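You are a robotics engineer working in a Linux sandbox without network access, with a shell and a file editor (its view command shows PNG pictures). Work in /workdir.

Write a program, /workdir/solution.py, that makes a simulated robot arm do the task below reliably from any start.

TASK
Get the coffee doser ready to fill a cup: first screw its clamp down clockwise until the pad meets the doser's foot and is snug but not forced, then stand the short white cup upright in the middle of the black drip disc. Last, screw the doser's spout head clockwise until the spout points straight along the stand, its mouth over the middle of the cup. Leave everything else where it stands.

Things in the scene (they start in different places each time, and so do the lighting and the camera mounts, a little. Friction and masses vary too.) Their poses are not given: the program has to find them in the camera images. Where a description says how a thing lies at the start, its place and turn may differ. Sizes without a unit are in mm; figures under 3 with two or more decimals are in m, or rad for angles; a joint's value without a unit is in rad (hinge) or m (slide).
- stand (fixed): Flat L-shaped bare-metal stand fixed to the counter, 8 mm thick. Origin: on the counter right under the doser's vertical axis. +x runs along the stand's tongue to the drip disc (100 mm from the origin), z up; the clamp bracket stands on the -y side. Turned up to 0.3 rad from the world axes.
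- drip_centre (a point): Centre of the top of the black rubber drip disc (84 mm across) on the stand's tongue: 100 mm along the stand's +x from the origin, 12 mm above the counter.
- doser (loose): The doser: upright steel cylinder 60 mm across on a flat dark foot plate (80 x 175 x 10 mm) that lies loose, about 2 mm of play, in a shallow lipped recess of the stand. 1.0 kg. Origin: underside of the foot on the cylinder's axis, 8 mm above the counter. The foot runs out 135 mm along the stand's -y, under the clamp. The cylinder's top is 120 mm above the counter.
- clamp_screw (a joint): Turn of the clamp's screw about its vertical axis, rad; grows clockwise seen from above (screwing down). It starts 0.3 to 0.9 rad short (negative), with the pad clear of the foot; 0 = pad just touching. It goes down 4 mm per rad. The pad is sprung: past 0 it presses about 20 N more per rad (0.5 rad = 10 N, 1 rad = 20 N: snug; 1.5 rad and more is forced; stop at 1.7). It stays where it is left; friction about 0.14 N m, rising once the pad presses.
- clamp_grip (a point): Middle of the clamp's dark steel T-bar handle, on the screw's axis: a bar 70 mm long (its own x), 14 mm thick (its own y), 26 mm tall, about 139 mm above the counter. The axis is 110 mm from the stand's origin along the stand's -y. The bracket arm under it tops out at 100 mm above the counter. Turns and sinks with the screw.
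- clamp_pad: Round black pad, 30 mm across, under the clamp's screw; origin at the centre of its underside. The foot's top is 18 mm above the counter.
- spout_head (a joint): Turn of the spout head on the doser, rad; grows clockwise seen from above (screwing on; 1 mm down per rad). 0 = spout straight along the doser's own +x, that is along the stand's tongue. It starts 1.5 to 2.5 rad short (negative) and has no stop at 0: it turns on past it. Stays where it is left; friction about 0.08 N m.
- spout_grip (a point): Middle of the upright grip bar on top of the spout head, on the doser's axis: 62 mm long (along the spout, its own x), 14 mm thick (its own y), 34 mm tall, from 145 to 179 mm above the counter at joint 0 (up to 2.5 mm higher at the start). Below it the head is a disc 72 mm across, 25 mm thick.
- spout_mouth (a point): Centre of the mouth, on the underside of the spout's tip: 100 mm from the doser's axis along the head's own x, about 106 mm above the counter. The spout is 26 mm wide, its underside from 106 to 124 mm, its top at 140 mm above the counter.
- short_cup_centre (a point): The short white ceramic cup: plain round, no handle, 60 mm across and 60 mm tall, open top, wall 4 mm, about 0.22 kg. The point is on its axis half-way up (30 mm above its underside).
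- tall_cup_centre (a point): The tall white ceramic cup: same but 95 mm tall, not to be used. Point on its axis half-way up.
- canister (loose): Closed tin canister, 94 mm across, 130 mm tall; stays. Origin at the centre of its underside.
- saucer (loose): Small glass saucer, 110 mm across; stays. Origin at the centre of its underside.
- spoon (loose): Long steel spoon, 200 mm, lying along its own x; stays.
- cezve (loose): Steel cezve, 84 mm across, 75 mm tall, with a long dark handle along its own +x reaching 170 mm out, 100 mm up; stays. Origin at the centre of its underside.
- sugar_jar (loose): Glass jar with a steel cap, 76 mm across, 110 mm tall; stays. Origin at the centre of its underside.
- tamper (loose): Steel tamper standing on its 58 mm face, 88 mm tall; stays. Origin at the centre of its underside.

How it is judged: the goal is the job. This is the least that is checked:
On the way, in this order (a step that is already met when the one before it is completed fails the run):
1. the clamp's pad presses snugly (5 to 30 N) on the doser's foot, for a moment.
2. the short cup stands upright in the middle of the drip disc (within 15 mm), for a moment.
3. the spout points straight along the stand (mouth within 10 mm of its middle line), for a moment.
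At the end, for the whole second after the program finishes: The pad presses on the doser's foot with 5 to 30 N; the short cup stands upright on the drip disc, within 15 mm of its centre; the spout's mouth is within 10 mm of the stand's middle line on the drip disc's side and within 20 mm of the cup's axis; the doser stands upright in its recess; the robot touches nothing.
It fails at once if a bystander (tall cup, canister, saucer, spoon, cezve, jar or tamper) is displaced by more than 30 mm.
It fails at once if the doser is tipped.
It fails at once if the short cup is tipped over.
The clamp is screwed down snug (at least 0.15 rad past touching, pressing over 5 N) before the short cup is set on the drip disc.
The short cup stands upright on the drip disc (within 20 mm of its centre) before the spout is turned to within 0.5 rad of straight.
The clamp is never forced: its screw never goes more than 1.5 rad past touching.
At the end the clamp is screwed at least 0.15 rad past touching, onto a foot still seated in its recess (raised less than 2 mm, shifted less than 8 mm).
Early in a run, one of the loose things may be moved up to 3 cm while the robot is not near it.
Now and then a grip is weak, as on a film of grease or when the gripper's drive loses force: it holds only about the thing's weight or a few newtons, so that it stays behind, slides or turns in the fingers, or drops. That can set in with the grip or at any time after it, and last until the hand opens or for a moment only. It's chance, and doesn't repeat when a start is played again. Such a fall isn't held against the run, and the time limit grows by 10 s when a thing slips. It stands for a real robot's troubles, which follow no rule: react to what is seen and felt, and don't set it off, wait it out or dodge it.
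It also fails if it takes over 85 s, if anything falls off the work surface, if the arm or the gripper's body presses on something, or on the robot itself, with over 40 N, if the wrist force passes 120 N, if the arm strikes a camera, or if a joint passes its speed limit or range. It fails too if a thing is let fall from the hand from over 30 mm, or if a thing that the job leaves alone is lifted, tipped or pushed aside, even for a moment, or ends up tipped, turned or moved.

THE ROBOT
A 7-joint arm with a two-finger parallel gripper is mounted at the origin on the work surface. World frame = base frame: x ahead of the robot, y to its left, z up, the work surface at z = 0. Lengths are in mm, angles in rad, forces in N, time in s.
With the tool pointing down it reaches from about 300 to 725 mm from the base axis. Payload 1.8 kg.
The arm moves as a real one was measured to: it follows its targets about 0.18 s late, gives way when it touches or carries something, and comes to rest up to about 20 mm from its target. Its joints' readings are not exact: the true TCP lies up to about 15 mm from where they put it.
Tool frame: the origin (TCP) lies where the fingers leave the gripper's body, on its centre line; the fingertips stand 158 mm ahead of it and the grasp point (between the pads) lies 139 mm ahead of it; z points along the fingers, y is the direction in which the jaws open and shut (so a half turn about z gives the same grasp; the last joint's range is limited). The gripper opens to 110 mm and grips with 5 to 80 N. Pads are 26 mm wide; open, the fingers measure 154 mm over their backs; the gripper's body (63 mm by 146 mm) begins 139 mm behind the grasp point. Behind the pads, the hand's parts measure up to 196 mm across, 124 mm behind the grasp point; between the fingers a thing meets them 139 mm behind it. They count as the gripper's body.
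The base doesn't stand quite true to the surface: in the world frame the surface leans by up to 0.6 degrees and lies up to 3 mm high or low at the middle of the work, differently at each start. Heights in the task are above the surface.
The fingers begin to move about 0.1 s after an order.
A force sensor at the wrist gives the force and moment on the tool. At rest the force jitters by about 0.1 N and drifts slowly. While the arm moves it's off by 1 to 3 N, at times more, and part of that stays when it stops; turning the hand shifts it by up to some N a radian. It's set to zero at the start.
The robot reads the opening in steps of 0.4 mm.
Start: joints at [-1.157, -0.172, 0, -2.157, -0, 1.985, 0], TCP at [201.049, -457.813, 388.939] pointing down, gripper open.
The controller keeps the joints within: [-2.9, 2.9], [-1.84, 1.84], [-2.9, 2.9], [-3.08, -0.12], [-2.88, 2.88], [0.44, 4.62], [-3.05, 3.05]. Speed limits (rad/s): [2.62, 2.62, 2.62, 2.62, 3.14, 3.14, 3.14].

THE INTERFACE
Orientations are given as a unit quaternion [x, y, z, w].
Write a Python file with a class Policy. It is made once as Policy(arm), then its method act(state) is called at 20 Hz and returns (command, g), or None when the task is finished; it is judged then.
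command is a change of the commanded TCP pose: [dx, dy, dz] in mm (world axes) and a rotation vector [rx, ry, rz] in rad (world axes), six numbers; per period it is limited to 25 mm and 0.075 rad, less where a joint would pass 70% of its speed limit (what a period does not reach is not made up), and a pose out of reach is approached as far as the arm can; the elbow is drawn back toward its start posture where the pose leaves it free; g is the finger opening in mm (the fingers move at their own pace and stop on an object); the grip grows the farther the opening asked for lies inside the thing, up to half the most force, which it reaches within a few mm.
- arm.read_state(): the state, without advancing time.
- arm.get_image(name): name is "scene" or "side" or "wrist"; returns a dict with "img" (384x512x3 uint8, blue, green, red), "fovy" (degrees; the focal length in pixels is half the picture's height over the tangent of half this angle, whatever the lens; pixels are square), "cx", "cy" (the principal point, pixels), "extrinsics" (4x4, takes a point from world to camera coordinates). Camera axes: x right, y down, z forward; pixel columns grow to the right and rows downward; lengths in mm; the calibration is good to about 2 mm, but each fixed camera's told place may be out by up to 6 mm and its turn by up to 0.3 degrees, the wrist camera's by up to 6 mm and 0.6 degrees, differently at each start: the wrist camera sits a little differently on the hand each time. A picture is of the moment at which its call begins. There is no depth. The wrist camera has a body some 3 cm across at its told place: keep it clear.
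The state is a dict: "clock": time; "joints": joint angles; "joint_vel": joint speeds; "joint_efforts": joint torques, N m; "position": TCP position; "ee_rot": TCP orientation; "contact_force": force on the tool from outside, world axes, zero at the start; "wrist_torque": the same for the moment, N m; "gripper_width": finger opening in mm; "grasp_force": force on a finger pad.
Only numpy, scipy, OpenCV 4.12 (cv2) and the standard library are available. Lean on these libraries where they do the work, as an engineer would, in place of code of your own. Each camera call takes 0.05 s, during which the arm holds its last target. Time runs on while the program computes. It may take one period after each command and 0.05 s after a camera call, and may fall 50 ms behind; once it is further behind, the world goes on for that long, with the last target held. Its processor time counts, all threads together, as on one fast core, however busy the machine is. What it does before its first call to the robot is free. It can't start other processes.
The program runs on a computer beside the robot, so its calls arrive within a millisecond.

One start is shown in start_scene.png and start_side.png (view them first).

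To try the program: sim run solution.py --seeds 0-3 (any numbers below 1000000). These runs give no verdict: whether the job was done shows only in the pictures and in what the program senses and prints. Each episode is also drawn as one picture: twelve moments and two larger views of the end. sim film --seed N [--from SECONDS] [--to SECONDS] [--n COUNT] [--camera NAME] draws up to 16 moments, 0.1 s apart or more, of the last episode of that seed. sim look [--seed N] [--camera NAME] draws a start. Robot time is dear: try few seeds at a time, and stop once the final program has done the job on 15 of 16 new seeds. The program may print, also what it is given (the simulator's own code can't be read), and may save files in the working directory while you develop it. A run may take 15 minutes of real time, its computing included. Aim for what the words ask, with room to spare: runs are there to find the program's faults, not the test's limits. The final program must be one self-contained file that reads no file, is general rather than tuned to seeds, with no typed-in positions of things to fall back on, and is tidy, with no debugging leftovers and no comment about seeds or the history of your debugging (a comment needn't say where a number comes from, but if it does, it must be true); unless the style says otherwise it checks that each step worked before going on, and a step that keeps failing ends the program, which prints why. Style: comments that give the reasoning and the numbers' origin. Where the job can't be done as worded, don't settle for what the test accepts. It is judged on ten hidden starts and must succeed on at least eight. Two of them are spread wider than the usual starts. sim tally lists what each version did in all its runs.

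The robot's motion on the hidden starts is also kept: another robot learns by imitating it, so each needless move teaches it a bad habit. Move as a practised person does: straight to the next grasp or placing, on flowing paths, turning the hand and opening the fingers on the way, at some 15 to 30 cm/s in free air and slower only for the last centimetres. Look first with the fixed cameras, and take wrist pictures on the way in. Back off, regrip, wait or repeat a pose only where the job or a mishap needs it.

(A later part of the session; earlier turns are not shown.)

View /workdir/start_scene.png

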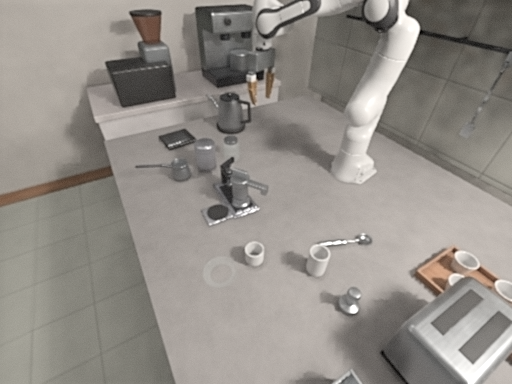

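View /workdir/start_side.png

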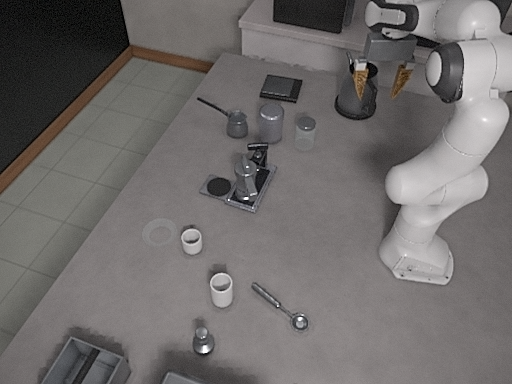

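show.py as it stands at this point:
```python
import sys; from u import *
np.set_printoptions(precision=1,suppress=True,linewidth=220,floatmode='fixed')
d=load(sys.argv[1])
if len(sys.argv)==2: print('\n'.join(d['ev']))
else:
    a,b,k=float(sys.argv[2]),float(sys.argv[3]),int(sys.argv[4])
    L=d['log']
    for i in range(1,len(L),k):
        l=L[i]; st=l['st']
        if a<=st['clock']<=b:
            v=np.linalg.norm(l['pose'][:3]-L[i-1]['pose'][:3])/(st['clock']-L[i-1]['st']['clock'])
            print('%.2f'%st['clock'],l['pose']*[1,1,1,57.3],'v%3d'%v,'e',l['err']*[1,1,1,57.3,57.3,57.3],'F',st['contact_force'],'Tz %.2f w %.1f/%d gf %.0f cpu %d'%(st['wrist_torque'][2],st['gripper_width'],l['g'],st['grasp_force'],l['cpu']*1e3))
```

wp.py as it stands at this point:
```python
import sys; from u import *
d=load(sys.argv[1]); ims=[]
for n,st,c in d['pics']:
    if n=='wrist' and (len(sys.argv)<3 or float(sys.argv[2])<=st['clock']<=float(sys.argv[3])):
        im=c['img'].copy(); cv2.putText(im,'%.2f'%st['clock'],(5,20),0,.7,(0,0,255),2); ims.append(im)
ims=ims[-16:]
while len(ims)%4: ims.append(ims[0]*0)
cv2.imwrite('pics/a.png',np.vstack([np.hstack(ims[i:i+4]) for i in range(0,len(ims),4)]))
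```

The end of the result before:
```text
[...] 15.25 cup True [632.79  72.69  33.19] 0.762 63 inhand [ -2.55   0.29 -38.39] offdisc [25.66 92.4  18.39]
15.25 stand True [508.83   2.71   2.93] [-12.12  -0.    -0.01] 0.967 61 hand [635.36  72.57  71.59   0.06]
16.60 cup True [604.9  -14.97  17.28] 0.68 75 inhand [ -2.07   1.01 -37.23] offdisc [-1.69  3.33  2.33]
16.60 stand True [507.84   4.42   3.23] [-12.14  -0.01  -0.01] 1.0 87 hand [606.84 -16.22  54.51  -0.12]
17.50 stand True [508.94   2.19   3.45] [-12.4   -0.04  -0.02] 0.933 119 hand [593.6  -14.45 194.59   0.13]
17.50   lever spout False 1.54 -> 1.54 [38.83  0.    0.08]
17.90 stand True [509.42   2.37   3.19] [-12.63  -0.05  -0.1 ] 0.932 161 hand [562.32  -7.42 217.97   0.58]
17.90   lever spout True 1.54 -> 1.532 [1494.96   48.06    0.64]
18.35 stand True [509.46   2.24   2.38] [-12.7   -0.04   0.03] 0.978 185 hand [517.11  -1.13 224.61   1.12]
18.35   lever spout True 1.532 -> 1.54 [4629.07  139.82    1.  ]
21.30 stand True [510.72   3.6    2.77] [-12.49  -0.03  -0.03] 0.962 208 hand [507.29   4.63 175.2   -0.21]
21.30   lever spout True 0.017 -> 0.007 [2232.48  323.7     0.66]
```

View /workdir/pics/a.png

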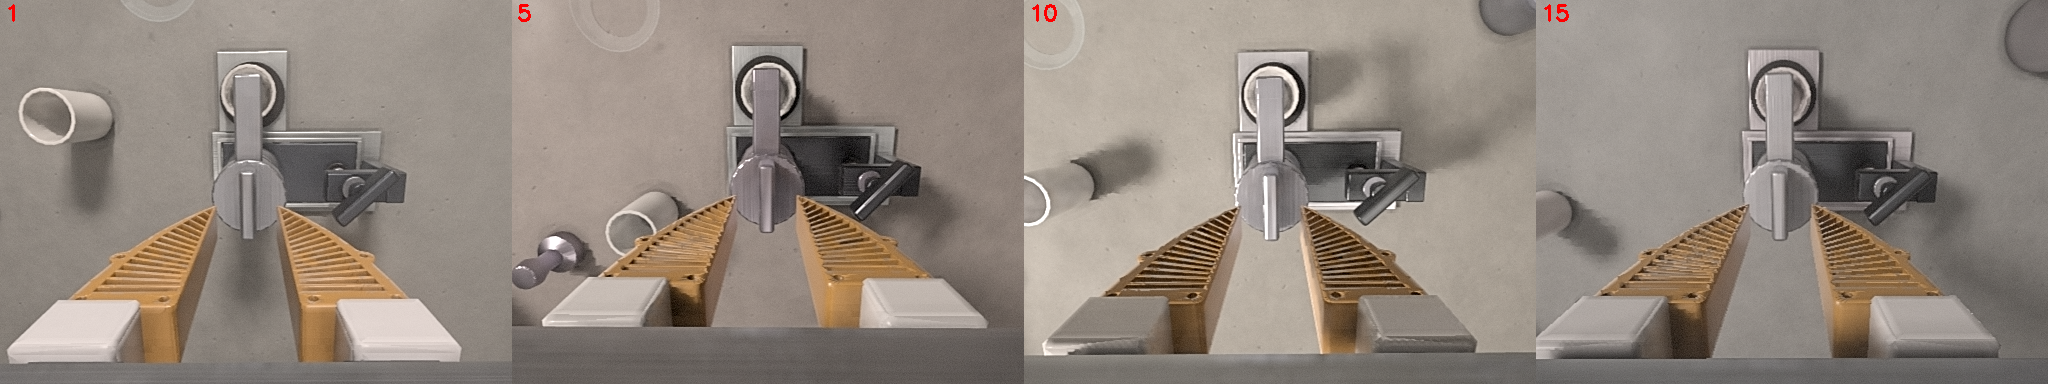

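```bash
cd /workdir; python3 show.py r10 8.6 12.8 1 | cut -c1-150; python3 show.py r5 | grep -v lever| cut -c1-170;  python3 show.py r5 8 14.5 2; python3 show.py r15 | grep cup; python3 wp.py r10 9 17
```

View /workdir/pics/a.png

```text
8.60 [575.1 363.6  59.9  45.1] v 86 e [-1.1  2.3 -3.8  0.4  0.0 -0.1] F [ 1.0 -2.2  0.8] Tz 0.05 w 86.2/86 gf 0 cpu 0
8.65 [575.5 363.2  55.9  45.1] v 80 e [-1.6  2.7 -3.6  0.4  0.2 -0.1] F [ 1.1 -2.2  0.6] Tz 0.07 w 86.2/86 gf 0 cpu 0
8.70 [576.0 363.2  52.2  45.1] v 74 e [-2.1  2.7 -3.2  0.4  0.3 -0.1] F [ 1.2 -2.0 -0.1] Tz 0.04 w 86.2/86 gf 0 cpu 1
8.75 [576.2 363.3  49.0  45.1] v 64 e [-2.3  2.7 -2.5  0.4  0.3 -0.1] F [ 1.5 -2.3 -1.0] Tz 0.03 w 86.2/86 gf 0 cpu 0
8.80 [575.8 363.4  46.4  45.1] v 52 e [-1.9  2.6 -1.6  0.5  0.3 -0.1] F [ 1.4 -2.6 -1.3] Tz 0.04 w 86.2/45 gf 0 cpu 0
8.85 [575.1 363.7  44.6  45.1] v 39 e [-1.2  2.2 -0.5  0.5  0.1 -0.1] F [ 1.1 -1.8 -1.1] Tz 0.06 w 86.2/45 gf 0 cpu 4
8.90 [574.5 364.4  43.6  45.1] v 25 e [-0.5  1.6  0.3  0.4  0.1 -0.1] F [ 1.0 -1.9 -0.7] Tz 0.05 w 86.2/45 gf 0 cpu 0
8.95 [574.2 365.1  43.4  45.1] v 16 e [-0.3  0.8  0.5  0.3  0.0 -0.1] F [ 1.3 -2.1 -0.2] Tz 0.06 w 76.7/45 gf 0 cpu 0
9.00 [574.3 366.2  43.4  45.1] v 21 e [-0.4 -0.3  0.5  0.2  0.1 -0.1] F [-0.2 -0.5 -0.3] Tz 0.02 w 60.1/45 gf 0 cpu 0
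9.05 [574.5 366.8  43.4  45.1] v 11 e [-0.5 -0.9  0.5  0.1  0.1 -0.1] F [ 1.0 -2.5  3.1] Tz 0.05 w 56.7/45 gf 40 cpu 1
9.10 [574.4 366.8  43.4  45.1] v  0 e [-0.5 -0.8  0.5  0.1  0.1 -0.1] F [ 1.4 -2.3  2.4] Tz 0.06 w 56.7/45 gf 40 cpu 1
9.15 [574.4 366.8  43.4  45.1] v  0 e [-0.5 -0.8  0.5  0.1  0.1 -0.1] F [ 1.7 -2.1  2.1] Tz 0.07 w 56.7/45 gf 40 cpu 0
9.20 [574.4 366.8  43.4  45.1] v  0 e [-0.5 -0.9  0.5  0.1  0.1 -0.1] F [ 1.7 -2.4  1.8] Tz 0.06 w 56.7/45 gf 40 cpu 0
9.25 [574.5 366.8  43.4  45.0] v  1 e [-0.5 -0.9  0.5  0.1  0.1 -0.1] F [ 1.8 -2.5  1.0] Tz 0.06 w 57.8/45 gf 9 cpu 0
9.30 [574.5 366.8  43.3  45.0] v  2 e [-0.6 -0.8  0.6  0.1  0.1 -0.0] F [ 1.9 -2.4  0.2] Tz 0.06 w 58.2/45 gf 5 cpu 0
9.35 [574.5 366.7  43.3  45.0] v  1 e [-0.6 -0.8  0.6  0.0  0.0 -0.0] F [ 2.0 -2.2 -0.1] Tz 0.08 w 58.2/45 gf 5 cpu 0
9.40 [574.5 366.7  43.2  45.0] v  1 e [-0.6 -0.7  1.4  0.0  0.0 -0.0] F [ 1.9 -2.3  0.2] Tz 0.06 w 58.2/45 gf 5 cpu 0
9.45 [574.6 366.6  43.2  45.0] v  1 e [-0.6 -0.7  3.7 -0.0  0.0 -0.0] F [ 1.8 -2.2  0.1] Tz 0.05 w 58.2/45 gf 5 cpu 0
9.50 [574.5 366.6  43.1  45.0] v  2 e [-0.4 -0.3  2.7 -0.0  0.0 -0.0] F [ 1.9 -2.3  0.2] Tz 0.06 w 58.2/45 gf 5 cpu 0
9.55 [574.5 366.6  43.1  45.0] v  0 e [-0.3 -0.3  2.1  0.0  0.0  0.0] F [ 1.9 -2.0 -0.5] Tz 0.04 w 58.2/86 gf 5 cpu 0
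9.60 [574.6 366.6  43.2  45.0] v  3 e [-0.4 -0.2  1.5  0.0  0.0  0.0] F [ 1.9 -2.0 -0.6] Tz 0.04 w 58.2/86 gf 5 cpu 1
9.65 [574.6 366.6  43.3  45.0] v  0 e [-0.4 -0.2  0.9  0.0  0.0 -0.0] F [ 1.8 -1.9 -0.2] Tz 0.05 w 58.2/86 gf 5 cpu 0
9.70 [574.4 366.7  43.1  45.0] v  4 e [-0.2 -0.3  0.6  0.0  0.0 -0.0] F [ 1.7 -2.0 -0.3] Tz 0.05 w 67.3/86 gf 0 cpu 0
9.75 [574.3 366.7  43.0  45.0] v  4 e [-0.1 -0.3  0.5  0.1 -0.0 -0.0] F [ 1.7 -2.1 -0.1] Tz 0.05 w 79.4/86 gf 0 cpu 0
9.85 [574.0 366.7  42.6  45.0] v  3 e [ 0.2 -0.4  0.7  0.1 -0.0 -0.0] F [ 1.5 -1.9 -0.1] Tz 0.06 w 85.0/86 gf 0 cpu 31
9.90 [574.0 366.7  42.5  45.0] v  2 e [ 0.2 -0.4  0.9  0.1 -0.1 -0.0] F [ 1.6 -1.9 -0.1] Tz 0.05 w 85.8/86 gf 0 cpu 1
9.95 [574.0 366.7  42.4  45.1] v  1 e [ 0.2 -0.4  1.0  0.1 -0.1 -0.0] F [ 1.5 -1.9 -0.1] Tz 0.06 w 85.8/86 gf 0 cpu 1
10.00 [574.0 366.8  42.4  45.0] v  0 e [ 0.2 -0.4  1.0  0.1 -0.1 -0.0] F [ 1.4 -1.8 -0.2] Tz 0.04 w 85.8/86 gf 0 cpu 0
10.05 [574.1 366.8  42.6  45.0] v  3 e [ 0.1 -0.4  0.9  0.1 -0.1 -0.0] F [ 1.3 -1.9 -0.4] Tz 0.04 w 85.8/86 gf 0 cpu 1
10.10 [574.2 366.8  42.9  45.0] v  7 e [-0.0 -0.5  0.7  0.0 -0.0 -0.0] F [ 1.2 -2.0 -0.3] Tz 0.04 w 86.2/45 gf 0 cpu 0
10.15 [574.4 366.9  43.5  45.0] v 11 e [-0.3 -0.5  0.6 -0.0 -0.0 -0.0] F [ 1.5 -2.1 -0.1] Tz 0.04 w 86.2/45 gf 0 cpu 6
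10.20 [574.7 366.9  44.1  45.0] v 14 e [-0.8 -0.5  0.5 -0.0  0.0 -0.0] F [ 1.6 -1.9 -0.2] Tz 0.05 w 86.2/45 gf 0 cpu 0
10.25 [575.0 367.0  44.8  45.0] v 13 e [-1.1 -0.5  0.5 -0.0  0.1 -0.0] F [ 1.5 -2.3  0.1] Tz 0.07 w 76.7/45 gf 0 cpu 0
10.30 [575.1 367.0  45.3  45.0] v 11 e [-1.4 -0.5  0.2 -0.1  0.1 -0.0] F [ 1.7 -1.9  0.2] Tz 0.04 w 60.1/45 gf 0 cpu 1
10.35 [575.2 367.2  45.6  45.0] v  6 e [-1.4 -0.7 -0.0 -0.1  0.1  0.0] F [ 1.6 -1.8 -1.6] Tz 0.06 w 56.3/45 gf 40 cpu 0
10.40 [575.1 367.2  45.5  45.0] v  2 e [-1.4 -0.7  0.1 -0.1  0.1 -0.0] F [ 1.9 -1.5 -0.9] Tz 0.04 w 56.3/45 gf 40 cpu 1
10.45 [575.1 367.1  45.4  45.0] v  1 e [-1.3 -0.7  0.1 -0.1  0.1 -0.0] F [ 1.7 -1.7  0.3] Tz 0.05 w 56.3/45 gf 40 cpu 0
10.50 [575.1 367.1  45.4  45.0] v  0 e [-1.3 -0.7  0.1 -0.0  0.1 -0.0] F [ 1.8 -1.6 -0.0] Tz 0.06 w 56.3/45 gf 40 cpu 1
10.55 [575.0 367.1  45.5  45.0] v  0 e [-1.3 -0.7  0.1 -0.0  0.1 -0.0] F [ 1.9 -1.5 -0.5] Tz 0.07 w 56.3/45 gf 40 cpu 0
10.60 [575.0 367.1  45.5  45.0] v  0 e [-1.3 -0.7  0.0 -0.0  0.1 -0.0] F [ 1.8 -1.6 -1.3] Tz 0.06 w 56.3/45 gf 40 cpu 2
10.65 [575.0 367.2  45.6  45.0] v  1 e [-1.3 -0.7 -0.0 -0.1  0.1 -0.0] F [ 1.5 -1.8 -2.2] Tz 0.06 w 56.3/45 gf 40 cpu 1
10.70 [575.1 367.3  45.9  45.0] v  5 e [-1.3 -0.8  0.4 -0.1  0.1 -0.0] F [ 1.3 -1.8 -2.6] Tz 0.05 w 56.3/45 gf 40 cpu 1
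10.75 [575.3 367.5  46.7  45.0] v 17 e [-1.6 -1.0  1.7 -0.1  0.2  0.0] F [ 1.3 -2.4 -1.9] Tz 0.05 w 56.3/45 gf 40 cpu 2
10.80 [575.9 367.9  48.3  45.0] v 35 e [-2.1 -1.4  3.3 -0.2  0.3  0.0] F [ 1.5 -2.1 -2.1] Tz 0.08 w 56.3/45 gf 40 cpu 1
10.85 [576.7 368.4  50.9  45.0] v 54 e [-3.0 -1.9  4.8 -0.3  0.4  0.0] F [ 1.3 -1.9 -2.8] Tz 0.02 w 56.3/45 gf 40 cpu 0
10.90 [577.1 368.5  54.3  45.0] v 70 e [-3.4 -2.0  5.6 -0.4  0.5  0.0] F [ 1.4 -1.5 -2.8] Tz 0.07 w 56.3/45 gf 40 cpu 1
10.95 [577.0 368.1  58.7  44.9] v 86 e [-3.2 -1.6  5.4 -0.3  0.5  0.1] F [ 2.3 -1.0 -3.3] Tz 0.07 w 56.3/45 gf 40 cpu 0
11.05 [576.6 366.2  68.4  44.6] v 98 e [-1.5  0.1  1.9 -0.1  0.3  0.2] F [ 0.7 -1.8 -2.0] Tz 0.06 w 56.3/45 gf 40 cpu 29
11.10 [577.5 365.5  72.7  44.5] v 89 e [-0.6  0.5 -1.2 -0.1  0.2  0.1] F [ 1.2 -1.5 -0.6] Tz 0.06 w 56.3/45 gf 40 cpu 0
11.15 [579.2 364.9  76.0  44.3] v 74 e [ 0.2  0.8 -4.3 -0.1  0.3 -0.1] F [ 1.3 -2.1 -0.4] Tz 0.06 w 56.3/45 gf 40 cpu 1
11.20 [581.5 364.3  78.1  44.0] v 64 e [ 0.9  0.8 -6.4 -0.2  0.4 -0.2] F [ 1.1 -1.1 -1.2] Tz 0.07 w 56.3/45 gf 40 cpu 0
11.25 [584.3 362.9  79.0  43.6] v 65 e [ 2.0  1.4 -7.4 -0.3  0.4 -0.4] F [ 1.1 -1.2 -1.1] Tz 0.05 w 56.3/45 gf 40 cpu 1
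11.35 [591.4 357.9  77.8  42.5] v 87 e [ 3.6  4.4 -6.2 -0.2  0.2 -0.7] F [ 0.7 -2.1 -0.8] Tz 0.06 w 56.3/45 gf 40 cpu 29
11.40 [596.1 355.0  76.2  41.8] v115 e [ 3.9  5.7 -4.5 -0.0  0.0 -0.7] F [ 1.5 -2.1 -1.3] Tz 0.05 w 56.3/45 gf 40 cpu 0
11.45 [601.5 352.6  74.4  41.0] v124 e [ 3.8  6.2 -2.6  0.1 -0.0 -0.9] F [ 1.4 -2.1 -2.7] Tz 0.08 w 56.3/45 gf 40 cpu 1
11.50 [607.5 351.0  72.6  39.9] v127 e [ 3.4  5.6 -0.9  0.1 -0.0 -0.7] F [ 1.0 -2.3 -2.4] Tz 0.06 w 56.3/45 gf 40 cpu 0
11.55 [614.2 349.8  71.4  38.6] v138 e [ 2.3  4.0  0.3  0.1  0.0 -0.4] F [ 1.1 -0.6 -2.3] Tz 0.07 w 56.3/45 gf 40 cpu 0
11.60 [621.0 348.5  70.7  37.3] v139 e [ 1.2  2.5  1.0  0.1  0.1 -0.2] F [ 2.0 -1.8 -1.7] Tz 0.03 w 56.3/45 gf 40 cpu 1
11.70 [633.8 343.3  70.4  34.9] v138 e [-0.3  0.2  1.2  0.1  0.2 -0.2] F [ 1.3 -1.5 -2.4] Tz 0.07 w 56.3/45 gf 40 cpu 38
11.75 [639.4 339.2  70.5  33.9] v138 e [-0.5 -0.4  1.1  0.2  0.2 -0.3] F [ 1.4 -1.2 -2.1] Tz 0.06 w 56.3/45 gf 40 cpu 0
11.80 [644.2 335.2  70.6  33.2] v125 e [-0.0 -1.5  1.0  0.2  0.2 -0.9] F [ 3.2 -3.1 -1.7] Tz 0.05 w 56.3/45 gf 40 cpu 0
11.85 [646.8 332.6  70.2  32.9] v 74 e [ 2.3 -4.6  1.4  0.2  0.2 -2.0] F [ 2.8 -3.7 -1.3] Tz 0.05 w 56.3/45 gf 40 cpu 0
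11.90 [646.9 331.7  69.3  32.8] v 25 e [-1.3 -1.0  1.6  0.2  0.2 -1.1] F [ 2.0 -3.2 -1.7] Tz 0.06 w 56.3/45 gf 40 cpu 1
11.95 [646.1 332.3  68.0  32.6] v 32 e [-6.1  3.3  2.0  0.1  0.0  0.5] F [ 1.8 -1.8 -1.3] Tz 0.07 w 56.3/45 gf 40 cpu 0
12.00 [644.9 333.1  66.2  32.2] v 46 e [-6.1  3.5  1.1  0.0 -0.2  1.1] F [ 2.1 -2.6 -1.6] Tz 0.03 w 56.3/45 gf 40 cpu 0
12.05 [643.2 334.0  63.7  32.3] v 63 e [-4.3  2.6 -0.5  0.1 -0.4  1.0] F [ 2.8 -2.9 -2.0] Tz 0.06 w 56.3/45 gf 40 cpu 0
12.10 [640.0 336.2  60.5  32.6] v101 e [-1.1  0.4 -2.1  0.1 -0.7  0.8] F [ 2.1 -2.6 -1.7] Tz 0.07 w 56.3/45 gf 40 cpu 0
12.15 [636.6 339.0  56.9  32.9] v113 e [ 2.3 -2.5 -3.4  0.1 -0.9  0.5] F [ 1.7 -1.9 -1.6] Tz 0.05 w 56.3/45 gf 40 cpu 0
12.20 [634.6 341.6  53.2  33.1] v 98 e [ 4.3 -5.0 -3.9  0.1 -0.9  0.2] F [ 1.2 -2.0 -1.5] Tz 0.07 w 56.3/45 gf 40 cpu 0
12.25 [634.0 343.2  49.7  33.3] v 79 e [ 4.9 -6.6 -3.2  0.1 -0.8  0.1] F [ 0.4 -1.1 -2.1] Tz 0.06 w 56.3/45 gf 40 cpu 0
12.30 [634.6 343.5  46.6  33.3] v 64 e [ 4.3 -7.0 -1.0 -0.0 -0.6  0.1] F [ 0.8 -1.4 -2.9] Tz 0.06 w 56.3/45 gf 40 cpu 0
12.35 [635.4 343.0  45.6  33.2] v 26 e [ 3.5 -6.4 -0.2 -0.1 -0.5  0.2] F [ 1.7 -0.7 -0.2] Tz 0.06 w 56.3/45 gf 40 cpu 0
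12.40 [636.7 341.8  45.9  33.1] v 35 e [ 2.2 -5.3 -0.5 -0.1 -0.4  0.3] F [ 1.3 -1.4 -1.4] Tz 0.04 w 56.3/45 gf 40 cpu 1
12.45 [637.7 339.8  45.8  32.9] v 45 e [ 1.2 -3.2 -0.3  0.0 -0.4  0.4] F [ 1.4 -2.3 -1.7] Tz 0.06 w 56.3/86 gf 40 cpu 1
12.50 [638.7 338.0  45.7  32.8] v 41 e [ 0.2 -1.4 -0.3  0.0 -0.4  0.6] F [ 1.0 -2.4 -1.3] Tz 0.05 w 56.3/86 gf 40 cpu 0
12.55 [639.4 336.8  45.6  32.7] v 27 e [-0.5 -0.2 -0.2  0.0 -0.3  0.7] F [ 0.7 -2.1 -0.4] Tz 0.04 w 56.3/86 gf 40 cpu 0
12.60 [639.9 336.3  45.7  32.7] v 13 e [-1.0  0.2 -0.2  0.0 -0.3  0.7] F [ 1.3 -1.9 -0.1] Tz 0.06 w 65.4/86 gf 0 cpu 1
12.65 [640.2 336.3  45.8  32.6] v  6 e [-1.3  0.3 -0.3  0.0 -0.2  0.7] F [ 1.6 -2.1 -0.3] Tz 0.04 w 78.2/86 gf 0 cpu 0
12.75 [640.4 336.4  45.8  32.6] v  2 e [-1.6  0.2 -0.4 -0.0 -0.2  0.7] F [ 1.5 -2.1  0.0] Tz 0.04 w 85.0/86 gf 0 cpu 29
12.80 [640.5 336.4  45.8  32.6] v  0 e [-1.6  0.2 -0.4 -0.0 -0.2  0.7] F [ 1.3 -1.6  0.0] Tz 0.06 w 85.8/86 gf 0 cpu 1
2.50 stand True [538.45 123.96   0.83] [-8.25 -0.49 -0.48] 0.974 232 hand [445.76 -80.2  245.93   0.11]
2.90 stand True [539.1  124.67   0.86] [-8.16 -0.05 -0.14] 0.91 244 hand [495.39 -16.89 246.44   0.47]
3.10 stand True [539.35 125.06   1.1 ] [-8.17 -0.02 -0.14] 0.921 252 hand [509.31   0.24 238.27   0.64]
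5.80 stand True [538.88 127.74   2.19] [-7.99 -0.05 -0.14] 0.982 219 hand [520.86  20.43 150.56  -0.95]
6.05 carry (array([-0.94, -0.24]), array([167.12,  66.88,   0.  ,   0.  ]), np.float64(28.9895569335725), np.float64(31.060997614795568), np.float64(20.560319734686942)) 
7.70 cup True [532.57 402.91   2.41] 1.0 38 inhand [-104.23   87.25 -222.98] offdisc [-105.3   289.06  -12.04]
8.20 cup True [531.09 404.3    4.12] 1.0 80 inhand [ -16.95   17.5  -150.72] offdisc [-106.79  290.45  -10.33]
9.10 carry (array([-0.94, -0.24]), array([211.66, -54.06,   0.  ,   0.  ]), np.float64(29.768730183833163), np.float64(25.07835987855193), np.float64(24.121741848276216))
9.90 cup True [531.09 411.83  18.56] 0.746 67 inhand [ -5.81  -0.37 -36.26] offdisc [-106.79  297.99    4.11]
10.25 cup True [559.36 381.25  41.31] 0.838 68 inhand [ -5.8   -0.29 -36.04] offdisc [-78.52 267.4   26.86]
10.55 cup True [620.46 325.82  31.12] 0.818 66 inhand [ -6.01  -0.06 -36.68] offdisc [-17.42 211.97  16.67]
10.90 cup True [678.46 255.97  32.09] 0.8 65 inhand [ -5.76  -0.19 -36.2 ] offdisc [ 40.58 142.13  17.65]
10.90 stand True [536.94 129.34   3.32] [-8.09 -0.05 -0.09] 0.917 156 hand [683.21 252.73  68.29  -0.63]
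11.25 cup True [700.82 193.05  31.09] 0.758 62 inhand [ -5.66  -0.27 -35.8 ] offdisc [64.89 77.76 15.61]
11.25 stand True [536.73 129.34   3.  ] [-8.02  0.05 -0.01] 0.946 92 hand [706.   190.76  66.89  -0.47]
11.55 cup True [683.23 150.77  30.42] 0.767 60 inhand [ -5.63  -0.2  -35.73] offdisc [47.48 35.39 15.42]
11.55 stand True [536.76 129.22   2.82] [-7.86 -0.    0.02] 0.823 62 hand [688.6  149.04  66.15  -0.35]
12.85 cup True [631.17 116.15  15.86] 0.662 80 inhand [ -7.54   0.86 -35.96] offdisc [-4.65  0.6   1.08]
12.85 stand True [537.2  129.77   2.77] [-7.84 -0.07  0.04] 0.967 90 hand [638.28 113.53  51.81  -0.24]
13.70 stand True [539.11 126.67   2.7 ] [-7.88  0.04  0.01] 0.91 122 hand [620.22 121.87 182.27   0.18]
14.10 stand True [540.17 126.36   2.95] [-7.96 -0.02 -0.09] 0.915 164 hand [585.47 122.22 218.39   0.65]
14.55 stand True [540.68 126.68   3.  ] [-8.07  0.01 -0.07] 0.92 174 hand [545.14 122.54 226.31   1.18]
17.40 stand True [540.23 127.68   3.32] [-8.01 -0.05 -0.04] 0.962 210 hand [536.58 128.96 176.44  -0.13]
8.05 [523.6 344.9 194.1 -54.3] v306 e [ 3.0  6.8 -3.1  0.6 -0.6  0.1] F [1.6 0.5 1.3] Tz -0.02 w 86.2/86 gf 0 cpu 0
8.15 [525.3 370.0 169.1 -54.0] v360 e [ 5.9  3.4 -1.8  0.2 -0.7 -0.1] F [-0.3 -0.2  0.6] Tz -0.02 w 86.2/86 gf 0 cpu 0
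8.30 [530.0 392.8 126.0 -53.8] v298 e [ 2.6  0.9  6.8  0.1 -0.8 -0.1] F [ 0.2  2.1 -0.8] Tz -0.02 w 86.2/86 gf 0 cpu 1
8.40 [532.4 397.2 103.6 -53.8] v207 e [ 0.1  3.7  7.4  0.4 -1.1 -0.0] F [ 0.3  0.7 -2.5] Tz -0.01 w 86.2/86 gf 0 cpu 0
8.50 [535.4 400.9  90.2 -53.9] v120 e [-3.0  2.0  3.2  0.1 -0.8  0.1] F [ 0.0 -0.1 -1.2] Tz 0.01 w 86.2/86 gf 0 cpu 0
8.60 [537.2 404.2  83.9 -53.9] v 61 e [-5.5 -0.5 -0.7 -0.1 -0.4  0.1] F [0.4 0.8 0.5] Tz 0.00 w 86.2/86 gf 0 cpu 1
8.70 [535.6 405.4  77.9 -53.9] v 70 e [-4.4 -1.1 -3.8  0.0 -0.2  0.0] F [ 1.0 -0.6  0.3] Tz -0.02 w 86.2/86 gf 0 cpu 0
8.80 [532.8 405.1  69.5 -53.8] v 92 e [-1.7 -0.8 -5.2  0.1 -0.0 -0.0] F [-0.0  0.7  0.6] Tz 0.00 w 86.2/86 gf 0 cpu 0
8.90 [531.8 404.0  59.5 -53.8] v102 e [-0.7  0.3 -4.2  0.2  0.1 -0.1] F [-0.2  0.0  0.1] Tz 0.01 w 86.2/86 gf 0 cpu 1
9.00 [532.1 402.3  50.1 -53.9] v 90 e [-1.0  2.0 -2.0  0.3  0.1  0.0] F [-0.7 -0.6 -0.4] Tz -0.00 w 86.2/86 gf 0 cpu 2
9.10 [532.8 401.4  44.0 -53.9] v 51 e [-1.7  2.9 -0.1  0.4  0.1  0.1] F [-0.7 -0.4 -0.6] Tz 0.00 w 86.2/45 gf 0 cpu 8
9.20 [533.2 402.0  42.3 -53.9] v 11 e [-2.1  2.3  0.9  0.4  0.2  0.0] F [ 0.0 -0.2 -0.3] Tz -0.03 w 76.7/45 gf 0 cpu 0
9.30 [533.4 403.1  42.3 -53.8] v 11 e [-2.3  1.2  0.8  0.3  0.3 -0.0] F [-0.1 -0.1  0.5] Tz -0.02 w 57.1/45 gf 40 cpu 0
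9.40 [533.3 403.2  42.3 -54.0] v  0 e [-2.2  1.1  0.9  0.3  0.3  0.2] F [-0.2 -0.3  1.9] Tz 0.02 w 57.1/45 gf 40 cpu 0
9.50 [533.3 403.2  42.3 -54.3] v  0 e [-2.2  1.1  0.8  0.2  0.2  0.4] F [-0.1 -0.7  1.1] Tz -0.00 w 57.1/45 gf 40 cpu 0
9.60 [533.2 403.4  42.4 -54.4] v  2 e [-2.1  0.9  0.7  0.2  0.2  0.5] F [ 0.2 -0.8 -0.8] Tz -0.01 w 57.1/45 gf 40 cpu 0
9.70 [532.5 404.6  43.1 -54.5] v 20 e [-1.5 -0.3  3.0  0.1  0.2  0.6] F [ 0.1 -0.1 -2.3] Tz -0.01 w 57.1/45 gf 40 cpu 1
9.80 [532.7 406.8  46.7 -54.3] v 52 e [-1.6 -2.5  7.0 -0.2  0.3  0.5] F [-0.4 -0.6 -3.1] Tz 0.01 w 57.1/45 gf 40 cpu 0
9.95 [536.1 405.7  60.2 -53.8] v104 e [-4.4 -1.9  6.2 -0.4  0.6  0.0] F [-1.6  1.0 -2.5] Tz 0.00 w 57.1/45 gf 40 cpu 30
10.05 [540.5 399.4  70.5 -53.4] v129 e [-3.1  0.1 -0.1 -0.1  0.5  0.0] F [-1.3  0.3 -0.4] Tz -0.02 w 57.1/45 gf 40 cpu 1
10.15 [549.2 391.1  76.7 -52.3] v144 e [-0.2 -0.4 -6.2  0.0  0.6 -0.1] F [-1.4  1.2 -0.6] Tz 0.00 w 57.1/45 gf 40 cpu 1
10.30 [572.2 367.2  76.0 -50.1] v243 e [ 2.6  4.1 -6.6  0.0  0.5 -0.4] F [-2.0  0.8 -2.6] Tz -0.02 w 57.1/45 gf 40 cpu 29
10.40 [592.3 346.8  71.9 -49.0] v286 e [ 3.3  7.9 -3.2  0.2  0.2  0.3] F [-1.3 -1.1 -2.0] Tz 0.01 w 57.1/45 gf 40 cpu 0
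10.50 [613.4 329.7  68.5 -46.9] v273 e [0.8 7.9 0.2 0.3 0.1 0.0] F [-1.1  0.5 -2.2] Tz 0.01 w 57.1/45 gf 40 cpu 0
10.65 [646.4 304.2  67.7 -43.0] v273 e [-0.5  1.4  0.9 -0.0  0.1 -0.2] F [ 0.9 -0.0 -2.8] Tz 0.04 w 57.1/45 gf 40 cpu 0
10.75 [662.7 286.4  67.6 -41.3] v235 e [ 0.8 -1.9  0.9 -0.1  0.1  0.6] F [ 0.2  1.6 -2.6] Tz 0.02 w 57.1/45 gf 40 cpu 2
10.85 [676.3 264.7  68.0 -37.8] v264 e [ 0.2  1.4  0.6  0.1 -0.1 -0.6] F [-0.6 -0.0 -2.4] Tz 0.03 w 57.1/45 gf 40 cpu 1
11.00 [695.7 230.3  68.5 -34.3] v242 e [-1.2  2.0  0.5 -0.0  0.1  0.4] F [ 0.8 -2.1 -1.3] Tz 0.03 w 57.1/45 gf 40 cpu 0
11.10 [701.8 213.0  68.0 -32.1] v168 e [-1.6 -0.2  1.1 -0.1  0.1  0.9] F [-0.2 -0.6 -2.6] Tz 0.04 w 57.1/45 gf 40 cpu 1
11.20 [705.5 198.2  67.6 -28.1] v148 e [-3.8 -3.4  1.6 -0.0 -0.0 -0.4] F [ 0.1 -0.7 -1.4] Tz 0.05 w 57.1/45 gf 40 cpu 0
11.35 [701.8 174.8  64.9 -24.8] v171 e [-5.7 -3.0  4.7  0.2 -0.8  0.2] F [-0.0 -1.5 -2.7] Tz 0.04 w 57.1/45 gf 40 cpu 0
11.45 [696.0 160.7  64.4 -23.0] v142 e [-6.7 -2.7  5.3  0.3 -0.9  0.7] F [-0.8 -0.9 -2.2] Tz 0.05 w 57.1/45 gf 40 cpu 0
11.60 [682.3 143.5  67.6 -18.8] v156 e [-6.4 -2.9  1.8 -0.0 -0.2 -0.2] F [-0.2 -0.3 -1.9] Tz 0.07 w 57.1/45 gf 40 cpu 30
11.70 [666.6 133.1  70.8 -17.7] v188 e [-0.7 -1.7 -1.9  0.1 -0.6  0.4] F [-1.5 -1.7 -1.0] Tz 0.04 w 57.1/45 gf 40 cpu 0
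11.80 [654.3 126.1  72.7 -16.2] v125 e [ 2.4 -1.7 -3.9  0.2 -0.6  0.3] F [-2.4 -2.1 -1.4] Tz 0.04 w 57.1/45 gf 40 cpu 0
11.90 [646.4 121.8  71.3 -14.6] v 87 e [ 2.3 -3.0 -2.6  0.0 -0.1 -0.1] F [-1.6 -2.2 -1.6] Tz 0.05 w 57.1/45 gf 40 cpu 1
12.00 [638.8 118.0  67.5 -14.2] v 93 e [ 4.6 -2.4 -0.0 -0.0 -0.3  0.2] F [-1.6 -1.9 -2.1] Tz 0.06 w 57.1/45 gf 40 cpu 1
12.10 [634.7 115.7  63.7 -13.9] v 45 e [ 6.7 -1.2  0.8  0.0 -0.5  0.2] F [-1.0 -1.2 -2.6] Tz 0.06 w 57.1/45 gf 40 cpu 0
12.20 [635.7 115.6  61.5 -13.6] v 24 e [ 5.6 -1.2 -1.2 -0.0 -0.1 -0.1] F [-0.8 -1.4 -1.9] Tz 0.06 w 57.1/45 gf 40 cpu 2
12.30 [636.6 115.6  60.0 -13.6] v 16 e [ 4.8 -1.1 -4.1 -0.1  0.1 -0.1] F [-1.6 -1.0 -1.7] Tz 0.08 w 57.1/45 gf 40 cpu 0
12.40 [635.9 114.5  57.1 -13.7] v 36 e [ 5.4 -0.1 -5.1 -0.1 -0.1 -0.0] F [-1.0 -1.6 -1.3] Tz 0.08 w 57.1/45 gf 40 cpu 0
12.50 [636.5 113.5  52.7 -13.7] v 47 e [ 4.9  0.9 -3.2 -0.1 -0.1  0.0] F [-1.2 -1.4 -2.0] Tz 0.06 w 57.1/45 gf 40 cpu 1
12.60 [637.5 113.8  52.1 -13.8] v 14 e [ 3.8  0.6 -3.1 -0.2  0.1  0.1] F [-1.9 -1.4  1.2] Tz 0.05 w 57.1/86 gf 40 cpu 2
12.70 [637.5 113.8  52.0 -13.8] v  0 e [ 3.8  0.6 -3.0 -0.1  0.1  0.1] F [-2.8 -1.6  1.8] Tz 0.07 w 57.1/86 gf 40 cpu 0
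12.80 [638.1 113.7  52.0 -13.7] v  7 e [ 3.2  0.7 -3.0 -0.1  0.2  0.0] F [-1.3 -1.4  0.5] Tz 0.08 w 78.6/86 gf 0 cpu 0
12.95 [638.4 113.1  51.4 -13.7] v  5 e [ 2.9  1.3 -2.4 -0.0  0.2 -0.0] F [-1.3 -1.5  0.0] Tz 0.09 w 85.8/86 gf 0 cpu 1
13.05 [638.7 113.1  51.3 -13.6] v  5 e [ 2.6  1.3 -2.3 -0.0  0.2 -0.1] F [-1.5 -1.4 -0.4] Tz 0.06 w 85.8/86 gf 0 cpu 1
13.15 [640.9 114.0  53.2 -12.8] v 40 e [ 0.2  0.5 -2.8 -0.1  0.5 -0.7] F [-2.1 -1.1 -1.3] Tz 0.09 w 86.2/86 gf 0 cpu 0
13.25 [645.4 115.4  58.5 -11.0] v 78 e [-5.9 -0.7  1.3 -0.1  0.9 -1.1] F [-0.9 -0.6 -1.6] Tz 0.08 w 86.2/86 gf 0 cpu 1
13.35 [644.7 115.5  70.3  -8.4] v142 e [-8.5 -0.3  7.6 -0.0  0.7 -0.7] F [-1.2 -0.8 -2.5] Tz 0.08 w 86.2/86 gf 0 cpu 1
13.45 [638.9 115.8  93.6  -4.3] v273 e [-7.5  0.1  8.1  0.1 -0.0 -0.7] F [ 0.1 -1.2 -1.7] Tz 0.06 w 86.2/86 gf 0 cpu 1
13.55 [633.2 118.5 128.2   1.0] v372 e [-7.8 -1.7  0.7  0.0  0.2 -0.7] F [-1.7 -2.6  1.4] Tz 0.08 w 86.2/44 gf 0 cpu 1
13.65 [625.6 121.3 165.8   7.0] v379 e [-7.1 -3.4 -8.8 -0.1  0.6 -0.5] F [-1.7 -2.2  1.4] Tz 0.10 w 76.7/44 gf 0 cpu 1
13.80 [608.7 121.6 206.1  17.1] v233 e [ -2.1  -2.0 -11.3  -0.1   0.5  -0.2] F [-2.2 -2.6  2.3] Tz 0.13 w 46.1/44 gf 0 cpu 1
13.90 [600.4 120.6 216.3  22.5] v102 e [-2.3  0.3 -2.8 -0.0  0.5  1.9] F [-1.3 -2.6  1.6] Tz 0.10 w 44.2/44 gf 0 cpu 0
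14.00 [593.1 120.7 217.9  29.6] v 75 e [-0.0  0.8  1.9 -0.0  0.2 -0.7] F [-0.7 -2.9  0.5] Tz 0.10 w 43.8/44 gf 0 cpu 0
14.15 [582.2 122.9 218.9  40.9] v 71 e [-1.5 -1.5  6.3 -0.1 -0.4 -0.0] F [-1.4 -3.1  0.4] Tz 0.15 w 43.8/44 gf 0 cpu 87
14.25 [575.0 123.3 221.0  47.0] v 76 e [-3.2 -1.5  4.6 -0.1 -0.4  2.2] F [ 0.6 -3.3 -0.8] Tz 0.12 w 43.8/44 gf 0 cpu 1
14.35 [566.4 122.7 223.7  53.3] v 98 e [-2.0  0.0  2.0  0.0 -0.4  2.4] F [ 0.3 -4.2 -0.6] Tz 0.17 w 43.8/44 gf 0 cpu 1
14.45 [554.8 122.6 225.3  61.1] v120 e [ 3.0  1.1  0.5  0.0 -0.7  0.5] F [-0.0 -3.8  0.4] Tz 0.15 w 43.8/44 gf 0 cpu 0
7.40 cup False [505.36 389.73  -1.85] 0.625 72 inhand [-114.78   73.58 -222.48] offdisc [-69.77 450.66 -12.  ]
7.40 cup False [505.36 389.73  -1.85] 0.625 72 inhand [-114.78   73.58 -222.48] offdisc [-69.77 450.66 -12.  ]
7.85 cup True [514.52 401.92   0.29] 1.0 74 inhand [ -39.83   40.54 -193.74] offdisc [-60.62 462.85  -9.86]
8.05 cup True [515.01 401.17   0.86] 0.988 80 inhand [ -19.86   24.18 -146.85] offdisc [-60.12 462.1   -9.29]
9.80 cup True [519.01 404.47  19.22] 0.81 63 inhand [ -0.63  -0.62 -33.16] offdisc [-56.12 465.4    9.07]
10.15 cup True [528.4  397.71  37.95] 0.778 63 inhand [ -0.87  -0.79 -33.16] offdisc [-46.74 458.64  27.8 ]
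10.50 cup True [569.12 393.4   27.09] 0.705 61 inhand [ -0.9   -0.66 -33.14] offdisc [ -6.01 454.34  16.94]
10.80 cup True [610.01 375.03  29.2 ] 0.726 62 inhand [ -0.52  -0.69 -32.42] offdisc [ 34.88 435.97  19.05]
11.15 cup True [649.61 336.23  26.7 ] 0.678 59 inhand [ -0.55  -0.68 -32.28] offdisc [ 74.48 397.16  16.55]
11.50 cup True [673.9  273.43  25.23] 0.707 58 inhand [ -0.34  -0.46 -32.04] offdisc [ 98.77 334.36  15.08]
11.80 cup True [670.22 201.76  27.97] 0.65 60 inhand [ -0.15  -0.66 -31.4 ] offdisc [ 95.09 262.7   17.82]
12.15 cup True [641.92 103.6   29.37] 0.633 60 inhand [ -0.19  -0.82 -31.27] offdisc [ 66.79 164.53  19.22]
12.50 cup True [608.46  18.57  28.85] 0.648 54 inhand [ -0.09  -0.87 -31.09] offdisc [34.51 83.64 17.93]
13.70 cup True [569.52 -59.24  13.54] 0.658 73 inhand [ -1.81   0.74 -33.19] offdisc [-3.83  4.33  3.14]
```

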